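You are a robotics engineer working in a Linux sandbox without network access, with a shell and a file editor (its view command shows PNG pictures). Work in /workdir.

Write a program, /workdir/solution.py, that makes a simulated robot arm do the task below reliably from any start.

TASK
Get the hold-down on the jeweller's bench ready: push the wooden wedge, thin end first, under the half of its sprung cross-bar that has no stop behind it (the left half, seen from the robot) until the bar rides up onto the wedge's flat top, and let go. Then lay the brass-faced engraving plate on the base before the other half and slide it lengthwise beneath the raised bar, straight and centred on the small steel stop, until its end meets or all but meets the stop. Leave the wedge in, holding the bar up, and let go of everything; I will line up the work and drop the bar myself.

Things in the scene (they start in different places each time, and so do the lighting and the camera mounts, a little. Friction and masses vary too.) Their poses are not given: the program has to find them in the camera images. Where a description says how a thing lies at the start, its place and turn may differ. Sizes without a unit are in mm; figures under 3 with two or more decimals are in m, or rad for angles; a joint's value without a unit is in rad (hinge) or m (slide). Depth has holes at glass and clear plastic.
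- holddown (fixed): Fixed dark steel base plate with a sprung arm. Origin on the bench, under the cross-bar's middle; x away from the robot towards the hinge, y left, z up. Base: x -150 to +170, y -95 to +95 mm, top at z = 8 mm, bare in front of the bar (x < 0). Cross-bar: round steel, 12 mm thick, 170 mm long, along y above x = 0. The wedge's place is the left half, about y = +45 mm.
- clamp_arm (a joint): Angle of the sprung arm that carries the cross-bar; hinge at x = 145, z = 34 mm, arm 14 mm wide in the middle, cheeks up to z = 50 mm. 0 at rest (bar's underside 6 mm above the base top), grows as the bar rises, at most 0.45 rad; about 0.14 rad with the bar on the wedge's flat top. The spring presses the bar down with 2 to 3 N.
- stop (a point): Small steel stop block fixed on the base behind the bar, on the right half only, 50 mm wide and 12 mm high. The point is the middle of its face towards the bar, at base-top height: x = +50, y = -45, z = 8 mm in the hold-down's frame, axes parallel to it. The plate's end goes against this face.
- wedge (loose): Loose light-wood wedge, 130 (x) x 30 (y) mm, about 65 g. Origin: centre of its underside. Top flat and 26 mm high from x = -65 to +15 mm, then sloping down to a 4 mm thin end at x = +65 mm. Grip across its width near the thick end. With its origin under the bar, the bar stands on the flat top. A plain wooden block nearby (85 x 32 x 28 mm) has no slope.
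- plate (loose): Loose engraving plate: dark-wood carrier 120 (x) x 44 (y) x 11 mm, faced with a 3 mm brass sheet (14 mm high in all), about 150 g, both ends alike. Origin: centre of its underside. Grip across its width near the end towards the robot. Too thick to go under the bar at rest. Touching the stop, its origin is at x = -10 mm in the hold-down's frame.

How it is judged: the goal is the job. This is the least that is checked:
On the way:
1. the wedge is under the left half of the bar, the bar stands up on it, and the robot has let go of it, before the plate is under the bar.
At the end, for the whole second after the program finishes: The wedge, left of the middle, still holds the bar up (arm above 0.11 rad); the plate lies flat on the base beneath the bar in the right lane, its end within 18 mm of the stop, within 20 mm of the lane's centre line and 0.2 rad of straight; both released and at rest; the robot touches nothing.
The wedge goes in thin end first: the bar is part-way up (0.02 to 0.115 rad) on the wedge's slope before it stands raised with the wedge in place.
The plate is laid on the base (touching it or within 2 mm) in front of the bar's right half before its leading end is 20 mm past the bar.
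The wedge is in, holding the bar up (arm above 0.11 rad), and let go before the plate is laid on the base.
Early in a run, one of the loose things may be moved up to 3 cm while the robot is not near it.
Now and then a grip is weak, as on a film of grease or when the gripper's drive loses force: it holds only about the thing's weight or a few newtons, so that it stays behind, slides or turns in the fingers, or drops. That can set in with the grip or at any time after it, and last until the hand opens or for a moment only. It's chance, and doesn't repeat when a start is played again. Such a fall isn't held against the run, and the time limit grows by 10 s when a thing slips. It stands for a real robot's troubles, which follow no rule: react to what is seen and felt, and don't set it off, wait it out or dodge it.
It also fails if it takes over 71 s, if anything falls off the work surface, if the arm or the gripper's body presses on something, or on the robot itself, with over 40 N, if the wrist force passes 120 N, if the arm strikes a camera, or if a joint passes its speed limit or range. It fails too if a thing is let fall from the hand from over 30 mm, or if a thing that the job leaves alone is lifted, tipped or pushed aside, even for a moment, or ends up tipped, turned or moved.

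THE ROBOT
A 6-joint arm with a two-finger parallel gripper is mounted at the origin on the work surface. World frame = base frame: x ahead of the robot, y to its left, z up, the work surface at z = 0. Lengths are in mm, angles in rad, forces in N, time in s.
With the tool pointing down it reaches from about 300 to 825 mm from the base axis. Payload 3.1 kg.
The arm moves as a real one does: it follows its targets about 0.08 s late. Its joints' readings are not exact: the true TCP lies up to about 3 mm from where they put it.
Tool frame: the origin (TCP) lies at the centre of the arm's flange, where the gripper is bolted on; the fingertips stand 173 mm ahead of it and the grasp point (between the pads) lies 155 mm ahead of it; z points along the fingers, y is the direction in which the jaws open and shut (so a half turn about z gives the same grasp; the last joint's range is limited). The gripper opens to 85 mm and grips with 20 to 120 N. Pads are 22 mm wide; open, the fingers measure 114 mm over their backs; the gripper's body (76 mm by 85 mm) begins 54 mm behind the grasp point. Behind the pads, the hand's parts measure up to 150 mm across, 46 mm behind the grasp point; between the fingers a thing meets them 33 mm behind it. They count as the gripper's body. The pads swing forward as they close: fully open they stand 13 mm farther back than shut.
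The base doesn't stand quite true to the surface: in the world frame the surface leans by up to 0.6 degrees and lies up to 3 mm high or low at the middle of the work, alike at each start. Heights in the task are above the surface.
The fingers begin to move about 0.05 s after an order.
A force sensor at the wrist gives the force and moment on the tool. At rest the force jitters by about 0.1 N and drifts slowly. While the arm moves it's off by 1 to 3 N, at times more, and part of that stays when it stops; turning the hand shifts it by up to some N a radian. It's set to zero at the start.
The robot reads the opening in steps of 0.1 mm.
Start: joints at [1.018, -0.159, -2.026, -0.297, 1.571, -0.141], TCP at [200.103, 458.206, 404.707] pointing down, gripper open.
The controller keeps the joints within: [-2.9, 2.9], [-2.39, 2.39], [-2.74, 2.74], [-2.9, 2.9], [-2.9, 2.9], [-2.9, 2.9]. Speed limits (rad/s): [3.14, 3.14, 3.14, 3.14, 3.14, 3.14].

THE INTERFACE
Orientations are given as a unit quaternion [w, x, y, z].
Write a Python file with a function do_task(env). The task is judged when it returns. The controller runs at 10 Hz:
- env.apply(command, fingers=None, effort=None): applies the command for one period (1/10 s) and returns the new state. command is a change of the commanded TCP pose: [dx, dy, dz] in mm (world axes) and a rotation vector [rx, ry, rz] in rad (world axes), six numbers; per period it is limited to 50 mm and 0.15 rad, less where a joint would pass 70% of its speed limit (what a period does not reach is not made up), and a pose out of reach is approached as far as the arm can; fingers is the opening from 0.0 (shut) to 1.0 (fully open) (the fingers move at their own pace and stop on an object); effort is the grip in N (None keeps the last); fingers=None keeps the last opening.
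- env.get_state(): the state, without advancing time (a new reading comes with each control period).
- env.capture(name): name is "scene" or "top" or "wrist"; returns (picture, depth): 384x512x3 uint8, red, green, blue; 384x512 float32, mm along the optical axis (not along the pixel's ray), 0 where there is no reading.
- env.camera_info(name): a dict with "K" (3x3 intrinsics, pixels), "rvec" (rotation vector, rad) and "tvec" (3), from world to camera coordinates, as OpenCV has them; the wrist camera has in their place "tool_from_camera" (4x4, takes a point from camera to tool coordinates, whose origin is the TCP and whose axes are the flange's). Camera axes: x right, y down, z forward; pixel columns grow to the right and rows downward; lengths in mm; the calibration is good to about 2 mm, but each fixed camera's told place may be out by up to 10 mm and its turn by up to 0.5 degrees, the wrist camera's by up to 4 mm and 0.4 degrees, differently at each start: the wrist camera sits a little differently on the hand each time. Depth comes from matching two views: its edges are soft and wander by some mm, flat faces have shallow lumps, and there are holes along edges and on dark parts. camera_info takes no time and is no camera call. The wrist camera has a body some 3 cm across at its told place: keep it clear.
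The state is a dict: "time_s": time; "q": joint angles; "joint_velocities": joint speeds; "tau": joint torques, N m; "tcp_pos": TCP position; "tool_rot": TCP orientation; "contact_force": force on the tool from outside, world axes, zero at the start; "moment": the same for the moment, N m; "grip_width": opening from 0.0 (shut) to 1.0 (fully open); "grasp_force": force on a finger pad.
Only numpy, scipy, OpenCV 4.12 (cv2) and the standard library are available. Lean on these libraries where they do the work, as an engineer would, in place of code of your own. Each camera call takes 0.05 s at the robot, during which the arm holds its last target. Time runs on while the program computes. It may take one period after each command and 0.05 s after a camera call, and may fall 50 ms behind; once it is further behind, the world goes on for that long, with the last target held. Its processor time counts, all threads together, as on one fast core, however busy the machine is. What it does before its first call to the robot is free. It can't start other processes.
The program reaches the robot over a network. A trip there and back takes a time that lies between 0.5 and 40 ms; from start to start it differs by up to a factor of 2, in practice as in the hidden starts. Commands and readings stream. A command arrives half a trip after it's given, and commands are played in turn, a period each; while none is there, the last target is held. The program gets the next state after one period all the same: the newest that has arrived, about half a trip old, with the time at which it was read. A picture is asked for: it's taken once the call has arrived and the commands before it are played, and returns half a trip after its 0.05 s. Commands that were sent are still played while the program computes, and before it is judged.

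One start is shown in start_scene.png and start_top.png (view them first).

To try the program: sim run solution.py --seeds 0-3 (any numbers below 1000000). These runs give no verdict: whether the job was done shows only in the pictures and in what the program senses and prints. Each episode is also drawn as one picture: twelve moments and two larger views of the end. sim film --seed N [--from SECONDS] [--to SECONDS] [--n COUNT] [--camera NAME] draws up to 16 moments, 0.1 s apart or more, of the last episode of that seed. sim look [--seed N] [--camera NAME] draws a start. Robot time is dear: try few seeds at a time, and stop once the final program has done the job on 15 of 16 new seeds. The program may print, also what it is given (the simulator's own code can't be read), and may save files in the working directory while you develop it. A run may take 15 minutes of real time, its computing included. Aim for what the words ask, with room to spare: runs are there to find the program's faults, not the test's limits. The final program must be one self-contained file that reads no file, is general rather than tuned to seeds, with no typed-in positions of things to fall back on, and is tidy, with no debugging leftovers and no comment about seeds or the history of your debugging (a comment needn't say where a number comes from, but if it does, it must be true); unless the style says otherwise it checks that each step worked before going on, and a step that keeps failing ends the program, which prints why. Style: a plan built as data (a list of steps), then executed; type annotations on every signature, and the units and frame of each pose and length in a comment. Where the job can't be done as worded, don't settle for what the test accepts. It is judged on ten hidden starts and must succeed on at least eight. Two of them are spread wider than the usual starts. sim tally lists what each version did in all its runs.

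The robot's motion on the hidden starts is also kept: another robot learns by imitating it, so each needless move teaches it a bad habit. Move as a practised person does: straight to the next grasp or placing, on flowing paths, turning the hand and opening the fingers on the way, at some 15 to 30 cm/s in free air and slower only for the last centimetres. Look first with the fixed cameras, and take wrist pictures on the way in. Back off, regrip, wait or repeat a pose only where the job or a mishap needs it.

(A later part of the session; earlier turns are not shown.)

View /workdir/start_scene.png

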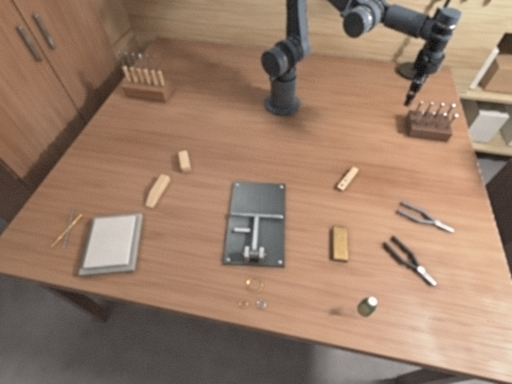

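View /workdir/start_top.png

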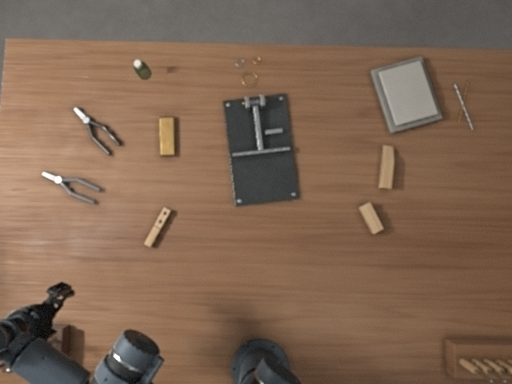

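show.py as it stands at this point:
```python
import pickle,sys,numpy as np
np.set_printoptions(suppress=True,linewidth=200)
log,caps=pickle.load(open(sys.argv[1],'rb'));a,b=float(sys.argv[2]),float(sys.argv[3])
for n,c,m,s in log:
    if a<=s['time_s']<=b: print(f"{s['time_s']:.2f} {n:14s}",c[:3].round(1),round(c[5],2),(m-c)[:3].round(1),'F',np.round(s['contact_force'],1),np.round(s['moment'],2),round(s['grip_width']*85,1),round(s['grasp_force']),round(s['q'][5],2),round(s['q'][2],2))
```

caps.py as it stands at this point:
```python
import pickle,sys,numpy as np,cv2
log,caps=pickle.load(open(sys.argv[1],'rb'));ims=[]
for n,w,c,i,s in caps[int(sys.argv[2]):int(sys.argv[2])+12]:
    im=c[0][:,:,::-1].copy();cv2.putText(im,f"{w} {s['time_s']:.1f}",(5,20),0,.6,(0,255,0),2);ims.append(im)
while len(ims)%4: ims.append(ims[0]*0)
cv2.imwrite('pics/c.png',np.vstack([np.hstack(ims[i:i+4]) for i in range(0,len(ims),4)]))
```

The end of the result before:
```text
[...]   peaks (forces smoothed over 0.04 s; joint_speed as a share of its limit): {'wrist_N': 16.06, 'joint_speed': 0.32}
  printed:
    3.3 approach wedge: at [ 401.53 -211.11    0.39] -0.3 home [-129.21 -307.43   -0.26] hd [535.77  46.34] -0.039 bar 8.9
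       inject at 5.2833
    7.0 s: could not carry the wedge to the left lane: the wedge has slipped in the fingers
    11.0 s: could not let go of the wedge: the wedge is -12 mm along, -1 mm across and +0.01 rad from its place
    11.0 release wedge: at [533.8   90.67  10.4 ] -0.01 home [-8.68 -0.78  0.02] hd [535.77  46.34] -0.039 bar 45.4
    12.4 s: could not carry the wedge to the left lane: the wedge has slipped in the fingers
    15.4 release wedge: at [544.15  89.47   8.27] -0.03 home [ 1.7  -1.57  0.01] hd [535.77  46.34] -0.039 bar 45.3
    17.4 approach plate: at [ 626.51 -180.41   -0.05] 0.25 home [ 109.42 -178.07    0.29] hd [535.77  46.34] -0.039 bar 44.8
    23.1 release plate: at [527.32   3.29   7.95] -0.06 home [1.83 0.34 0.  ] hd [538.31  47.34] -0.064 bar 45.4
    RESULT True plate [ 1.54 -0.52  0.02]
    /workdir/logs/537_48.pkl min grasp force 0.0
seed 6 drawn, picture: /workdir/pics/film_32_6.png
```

```bash
cd /workdir; python3 show.py logs/537_48.pkl 5 13.5 | cut -c1-140; python3 - <<'E'
import pickle
print([(i,c[1],round(c[4]['time_s'],1)) for i,c in enumerate(pickle.load(open('/workdir/logs/537_48.pkl','rb'))[1])])
E
python3 caps.py logs/537_48.pkl 8
```

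View /workdir/pics/c.png

```text
5.08 carry wedge    [ 363.8 -171.9   62.7] -0.27 [ -2.8 -12.3  -4.5] F [ 2.5 -4.3 -0.1] [-0.17 -0.08  0.09] 28.5 71 -0.35 -2.57
5.18 carry wedge    [ 367.6 -150.7   62.6] -0.26 [ -2.8 -17.3  -0.7] F [ 0.6 -4.3 -1.1] [-0.11 -0.03  0.11] 28.5 71 -0.33 -2.58
5.28 carry wedge    [ 371.5 -129.1   62.4] -0.24 [ -3.2 -17.8  -0.8] F [ 1.6 -1.8 -1.5] [-0.09 -0.02  0.1 ] 28.5 71 -0.3 -2.59
5.38 carry wedge    [ 375.4 -107.6   62.3] -0.22 [ -3.2 -17.8  -0.8] F [ 2.8 -2.9 -1.4] [-0.06 -0.    0.09] 29.8 11 -0.27 -2.6
5.54 carry wedge    [379.3 -86.   62.2] -0.2 [ -2.4 -14.7  -0.8] F [ 1.6 -2.7  1.2] [-0.04 -0.02  0.09] 29.8 9 -0.23 -2.61
5.71 carry wedge    [383.2 -64.5  62. ] -0.18 [ -3.5 -18.9  -0.6] F [ -4.6 -20.7  -0.7] [-1.81  0.55  0.04] 29.8 9 -0.19 -2.61
5.87 carry wedge    [387.1 -42.9  61.9] -0.16 [ -3.8 -19.6  -0.5] F [ -4.5 -22.2  -1. ] [-2.01  0.59  0.05] 29.8 8 -0.15 -2.61
6.03 carry wedge    [391.  -21.3  61.8] -0.14 [ -4.8 -19.9  -0.4] F [ -3.2 -22.   -0.2] [-1.77  0.42  0.04] 29.8 5 -0.12 -2.61
6.19 carry wedge    [394.9   0.2  61.6] -0.12 [ -5.5 -20.   -1. ] F [ -1.7 -16.8  -1.2] [-1.49  0.18  0.05] 29.8 3 -0.08 -2.61
6.35 carry wedge    [398.8  21.8  61.5] -0.1 [ -5.  -20.1  -1. ] F [  0.1 -10.5  -0.1] [-0.78  0.04  0.08] 29.8 2 -0.04 -2.6
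6.51 carry wedge    [402.6  43.3  61.4] -0.09 [ -4.7 -20.7  -1.1] F [  0.2 -13.5  -1.3] [-1.09  0.05  0.05] 29.8 2 -0.01 -2.58
6.67 carry wedge    [406.5  64.9  61.2] -0.07 [ -4.2 -20.8  -1.2] F [ 1.4 -6.5 -1. ] [-0.23 -0.06  0.09] 29.8 2 0.03 -2.56
6.83 carry wedge    [409.9  83.4  59.7] -0.05 [ -3.7 -17.5  -0.3] F [ 1.5 -3.6 -0.3] [-0.08 -0.    0.08] 29.8 2 0.06 -2.54
6.99 carry wedge    [411.8  94.4  54.2] -0.04 [ -1.9 -10.    3.3] F [ 1.1 -2.7  0.2] [-0.1  -0.02  0.07] 29.8 2 0.09 -2.52
7.15 carry wedge    [412.   96.2  51.9] -0.04 [-1.3  0.3  1. ] F [ 1.2 -1.7 -0.3] [-0.05 -0.01  0.09] 29.8 2 0.1 -2.52
7.25 carry wedge    [412.1  96.7  47. ] -0.04 [-0.3  0.7  3.6] F [ 1.4 -2.1 -0.7] [-0.05 -0.03  0.07] 29.8 2 0.1 -2.52
7.35 carry wedge    [412.1  96.7  44.1] -0.04 [0.2 0.8 2.6] F [ 1.  -2.  -0.4] [-0.07 -0.01  0.1 ] 29.8 2 0.11 -2.52
7.45 carry wedge    [412.   96.7  41.8] -0.04 [0.9 0.8 2.5] F [ 1.2 -2.1 -0.6] [-0.06  0.    0.08] 29.8 2 0.11 -2.52
7.55 carry wedge    [412.   96.6  39.4] -0.04 [1.5 0.9 2.9] F [ 1.2 -2.5 -0.9] [-0.08 -0.02  0.09] 29.8 2 0.11 -2.52
7.65 carry wedge    [412.   96.6  37.1] -0.04 [2.  0.9 3.3] F [ 1.5 -2.2 -0.7] [-0.07 -0.01  0.09] 29.8 2 0.11 -2.52
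7.75 carry wedge    [412.   96.6  34.8] -0.04 [1.8 0.9 3.2] F [ 1.7 -2.1 -0.5] [-0.06 -0.03  0.1 ] 29.8 2 0.11 -2.52
7.85 carry wedge    [412.   96.6  32.5] -0.04 [1.  0.9 2.6] F [ 1.2 -2.  -0. ] [-0.05 -0.03  0.1 ] 29.8 2 0.11 -2.52
7.95 carry wedge    [411.9  96.5  30.1] -0.04 [0.6 0.9 2.3] F [ 1.3 -2.4 -0.1] [-0.08 -0.04  0.08] 29.8 2 0.11 -2.52
8.05 carry wedge    [411.9  96.5  27.8] -0.04 [0.3 0.9 2.1] F [ 1.3 -2.3 -0.5] [-0.07 -0.03  0.08] 29.8 2 0.11 -2.52
8.15 carry wedge    [411.9  96.5  26.4] -0.04 [0.7 0.6 1.9] F [ 0.  -2.1  5. ] [-0.1   0.19  0.07] 29.8 3 0.11 -2.52
8.25 carry wedge    [411.9  96.5  26.4] -0.04 [0.2 0.3 0.3] F [ 1.5 -2.1 -1.7] [-0.07 -0.01  0.08] 34.6 0 0.11 -2.52
8.35 carry wedge    [411.9  96.5  26.4] -0.04 [-0.1  0.1 -0.1] F [ 1.3 -2.3  0.3] [-0.07 -0.03  0.1 ] 49.1 0 0.11 -2.52
8.45 carry wedge    [411.9  96.5  26.4] -0.04 [-0.1  0.  -0.1] F [ 1.4 -2.   0.1] [-0.06 -0.03  0.09] 55.9 0 0.11 -2.52
8.61 grip wedge     [414.8  96.4  27.9] -0.04 [-2.9  0.  -1.6] F [ 1.3 -2.   0.1] [-0.06 -0.03  0.09] 55.9 0 0.11 -2.52
8.71 grip wedge     [422.8  96.2  31.1] -0.03 [-8.8 -0.  -4.2] F [ 0.4 -2.2  1. ] [-0.08  0.05  0.09] 55.9 0 0.1 -2.51
8.81 grip wedge     [428.8  96.   29.9] -0.03 [-5.6  0.1  0.5] F [ 1.8 -2.4  0.7] [-0.07 -0.06  0.08] 55.9 0 0.1 -2.49
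8.91 grip wedge     [429.2  95.9  26.9] -0.03 [-1.4 -0.3  1.9] F [ 1.8 -2.4  0.9] [-0.06 -0.07  0.07] 55.9 0 0.09 -2.47
9.01 grip wedge     [429.2  95.9  26.9] -0.03 [-2.  -1.1 -1.6] F [ 1.5 -1.7 -0.1] [-0.05 -0.04  0.07] 51.3 0 0.09 -2.47
9.11 grip wedge     [429.2  95.9  26.9] -0.03 [-0.7 -1.6 -0.9] F [ 1.3 -2.  -0.1] [-0.06 -0.05  0.09] 36.6 0 0.09 -2.47
9.21 grip wedge     [429.2  95.9  26.9] -0.03 [ 0.1 -1.4 -0.4] F [ 2.1 -2.6  0. ] [-0.05 -0.1   0.09] 28.6 71 0.09 -2.47
9.31 grip wedge     [429.2  95.9  26.9] -0.03 [ 0.  -1.5 -0.4] F [ 1.7 -2.3 -0.3] [-0.05 -0.04  0.09] 28.6 72 0.09 -2.47
9.41 slide wedge    [432.7  95.8  26.7] -0.03 [-2.5 -1.4 -0.2] F [ 1.6 -2.2 -0.5] [-0.06  0.01  0.08] 28.6 72 0.09 -2.47
9.51 slide wedge    [439.6  96.5  26.3] -0.04 [-4.7 -1.6  0.6] F [ 0.4 -2.2 -1.4] [-0.08  0.    0.09] 28.6 72 0.09 -2.46
9.61 slide wedge    [446.5  96.   26. ] -0.04 [-4.3 -0.2  1. ] F [ 1.5 -2.3 -0.2] [-0.06 -0.04  0.09] 28.6 72 0.1 -2.43
9.71 slide wedge    [453.3  95.1  25.9] -0.04 [-5.   1.1  0.6] F [-2.8 -1.7  4.2] [-0.11  0.95  0.05] 28.6 72 0.1 -2.41
9.81 slide wedge    [460.2  94.2  25.8] -0.04 [-5.2  2.4  0.6] F [-2.3 -2.3  6.2] [-0.11  1.01  0.06] 28.6 72 0.1 -2.39
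9.91 slide wedge    [467.   93.2  25.8] -0.04 [-5.4  3.9  0.6] F [-3.1 -1.5  6.2] [-0.11  1.02  0.06] 28.6 72 0.1 -2.37
10.01 slide wedge    [473.9  92.1  25.9] -0.04 [-5.7  5.4  0.6] F [-3.1 -1.8  5.8] [-0.09  1.05  0.06] 28.6 72 0.09 -2.35
10.11 slide wedge    [480.7  90.9  25.9] -0.04 [-5.7  5.7  0.6] F [-3.  -1.4  6.6] [-0.07  1.03  0.06] 28.6 72 0.09 -2.33
10.21 slide wedge    [487.6  90.4  25.9] -0.04 [-5.7  5.3  0.6] F [-3.  -2.6  6.3] [-0.11  1.04  0.06] 28.6 72 0.09 -2.31
10.31 slide wedge    [494.5  90.1  25.9] -0.04 [-5.7  5.1  0.6] F [-2.1 -2.5  5.6] [-0.13  0.9   0.05] 28.6 72 0.09 -2.29
10.41 slide wedge    [501.3  89.6  25.9] -0.04 [-5.6  5.2  0.6] F [-2.5 -2.2  4.3] [-0.19  0.77  0.07] 28.6 72 0.09 -2.27
10.51 slide wedge    [508.2  89.1  25.9] -0.04 [-5.5  5.   0.7] F [-1. -1.  5.] [-0.11  0.68  0.09] 28.6 72 0.08 -2.25
10.61 slide wedge    [511.7  89.   25.9] -0.04 [-2.8  3.4  0.7] F [-0.8 -2.5  5.5] [-0.07  0.68  0.08] 28.6 72 0.08 -2.23
10.71 release wedge  [511.7  89.   25.9] -0.04 [-0.4  2.3 -0. ] F [ 1.8 -3.  -0.5] [-0.09 -0.02  0.09] 33.3 0 0.08 -2.22
10.81 release wedge  [511.7  89.   25.9] -0.04 [-0.3  1.4 -0.3] F [ 1.  -2.3 -0. ] [-0.07 -0.03  0.07] 48.0 0 0.08 -2.22
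10.91 release wedge  [511.7  89.   25.9] -0.04 [-0.2  0.6 -0.3] F [ 1.  -2.4  0.3] [-0.06 -0.03  0.08] 52.0 0 0.08 -2.22
11.18 grip wedge     [509.7  89.2  27.6] -0.04 [ 1.8 -0.2 -2.1] F [ 1.2 -2.4  0.3] [-0.07 -0.03  0.08] 55.5 0 0.08 -2.22
11.28 grip wedge     [503.9  89.9  32.8] -0.03 [ 5.2 -1.7 -5.6] F [ 1.1 -2.8  0.1] [-0.06 -0.04  0.08] 55.9 0 0.08 -2.23
11.38 grip wedge     [495.5  90.9  39.2] -0.02 [ 7.8 -5.1 -6.1] F [ 1.3 -2.1 -0.4] [-0.06 -0.06  0.09] 55.9 0 0.07 -2.26
11.47 grip wedge     [489.6  91.6  39.3] -0.02 [ 7.2 -8.  -1. ] F [ 1.3 -2.6  2.1] [-0.1  -0.03  0.08] 55.9 0 0.07 -2.3
11.57 grip wedge     [487.7  91.7  33.3] -0.01 [ 4.  -7.2  4.6] F [ 0.6 -2.6 -0.6] [-0.09  0.07  0.08] 55.9 0 0.06 -2.32
11.68 grip wedge     [487.6  91.7  30.6] -0.01 [ 3.  -6.9  4.7] F [ 1.7 -2.7  0.1] [-0.07  0.02  0.08] 55.9 0 0.06 -2.33
11.78 grip wedge     [487.6  91.7  30.6] -0.01 [ 2.  -5.5  2. ] F [ 1.7 -2.3  0.4] [-0.04  0.03  0.09] 51.3 0 0.06 -2.33
11.88 grip wedge     [487.6  91.7  30.6] -0.01 [ 1.5 -3.5  1.4] F [ 1.6 -1.9  0.9] [-0.03  0.    0.07] 36.6 0 0.06 -2.33
11.97 grip wedge     [487.6  91.7  30.6] -0.01 [ 1.4 -0.9  1.6] F [ 2.4 -2.8  0.9] [-0.1  -0.12  0.03] 28.2 71 0.06 -2.33
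12.07 grip wedge     [487.6  91.7  30.6] -0.01 [ 1.5 -0.9  1.6] F [ 0.1 -3.1  6.2] [-0.1   0.23  0.01] 28.2 72 0.06 -2.33
12.18 carry wedge    [487.7  91.7  34. ] -0.01 [ 1.4 -0.9 -1.8] F [ 2.7 -2.9  4. ] [-0.09 -0.22  0.04] 28.2 72 0.06 -2.33
12.28 carry wedge    [487.2  91.9  44.1] -0.01 [ -0.8  -0.9 -10.6] F [ 1.9 -3.1 -4.2] [-0.06  0.08  0.09] 28.2 71 0.06 -2.33
12.38 carry wedge    [481.1  92.4  56.8] -0.02 [  2.6  -1.2 -13.8] F [ 3.2 -2.4 -4.5] [-0.07  0.13  0.07] 28.2 71 0.06 -2.34
12.53 carry wedge    [484.1  92.2  56.3] -0.02 [-3.4  0.5 -2.5] F [ 2.1 -2.  -3.9] [-0.05  0.16  0.09] 28.2 71 0.06 -2.34
12.63 carry wedge    [487.3  91.9  51.5] -0.01 [-6.6  1.   0.6] F [ 1.4 -2.8 -2.9] [-0.05  0.4   0.08] 28.2 71 0.06 -2.34
12.73 carry wedge    [487.7  91.9  47.9] -0.01 [-4.7  1.4  0.4] F [-0.2 -2.4 -4.4] [-0.06  0.4   0.07] 28.2 71 0.06 -2.34
12.83 carry wedge    [487.7  91.8  45.5] -0.01 [-2.6  1.5  0.7] F [ 0.1 -2.  -4.4] [-0.05  0.41  0.08] 28.2 71 0.06 -2.33
12.93 carry wedge    [487.7  91.8  43.2] -0.01 [-1.6  1.6  1.1] F [ 0.8 -1.9 -3.7] [-0.05  0.38  0.07] 28.2 71 0.06 -2.33
13.03 carry wedge    [487.7  91.8  40.9] -0.01 [-0.9  1.6  1.5] F [ 0.6 -2.1 -4.5] [-0.04  0.37  0.09] 28.2 71 0.06 -2.33
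13.13 carry wedge    [487.7  91.8  38.5] -0.01 [-0.5  1.4  1.6] F [ 1.5 -1.6 -3.9] [-0.05  0.36  0.09] 28.2 71 0.06 -2.33
13.23 carry wedge    [487.7  91.7  36.2] -0.01 [-0.2  1.2  1.7] F [ 1.3 -1.9 -3.8] [-0.03  0.34  0.12] 28.2 71 0.06 -2.33
13.33 carry wedge    [487.6  91.7  33.9] -0.01 [-0.   0.8  1.9] F [ 1.2 -2.4 -4. ] [-0.01  0.31  0.11] 28.2 71 0.06 -2.33
13.43 carry wedge    [487.6  91.7  31.6] -0.01 [0.1 0.5 1.9] F [ 0.5 -1.7 -3.8] [0.02 0.3  0.1 ] 28.2 71 0.06 -2.33
[(0, 'survey wedge', 0.1), (1, 'survey wedge', 0.1), (2, 'approach wedge', 3.3), (3, 'carry wedge', 4.9), (4, 'carry wedge', 5.4), (5, 'carry wedge', 5.6), (6, 'carry wedge', 5.8), (7, 'carry wedge', 5.9), (8, 'carry wedge', 6.1), (9, 'carry wedge', 6.2), (10, 'carry wedge', 6.4), (11, 'carry wedge', 6.6), (12, 'carry wedge', 6.7), (13, 'carry wedge', 6.9), (14, 'carry wedge', 7.0), (15, 'carry wedge', 8.5), (16, 'release wedge', 11.0), (17, 'release wedge', 11.0), (18, 'carry wedge', 12.4), (19, 'carry wedge', 13.9), (20, 'release wedge', 15.4), (21, 'approach plate', 17.4), (22, 'carry plate', 18.9), (23, 'lay plate', 20.6), (24, 'release plate', 23.1), (25, 'confirm wedge', 23.9), (26, 'confirm plate', 24.0)]
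```

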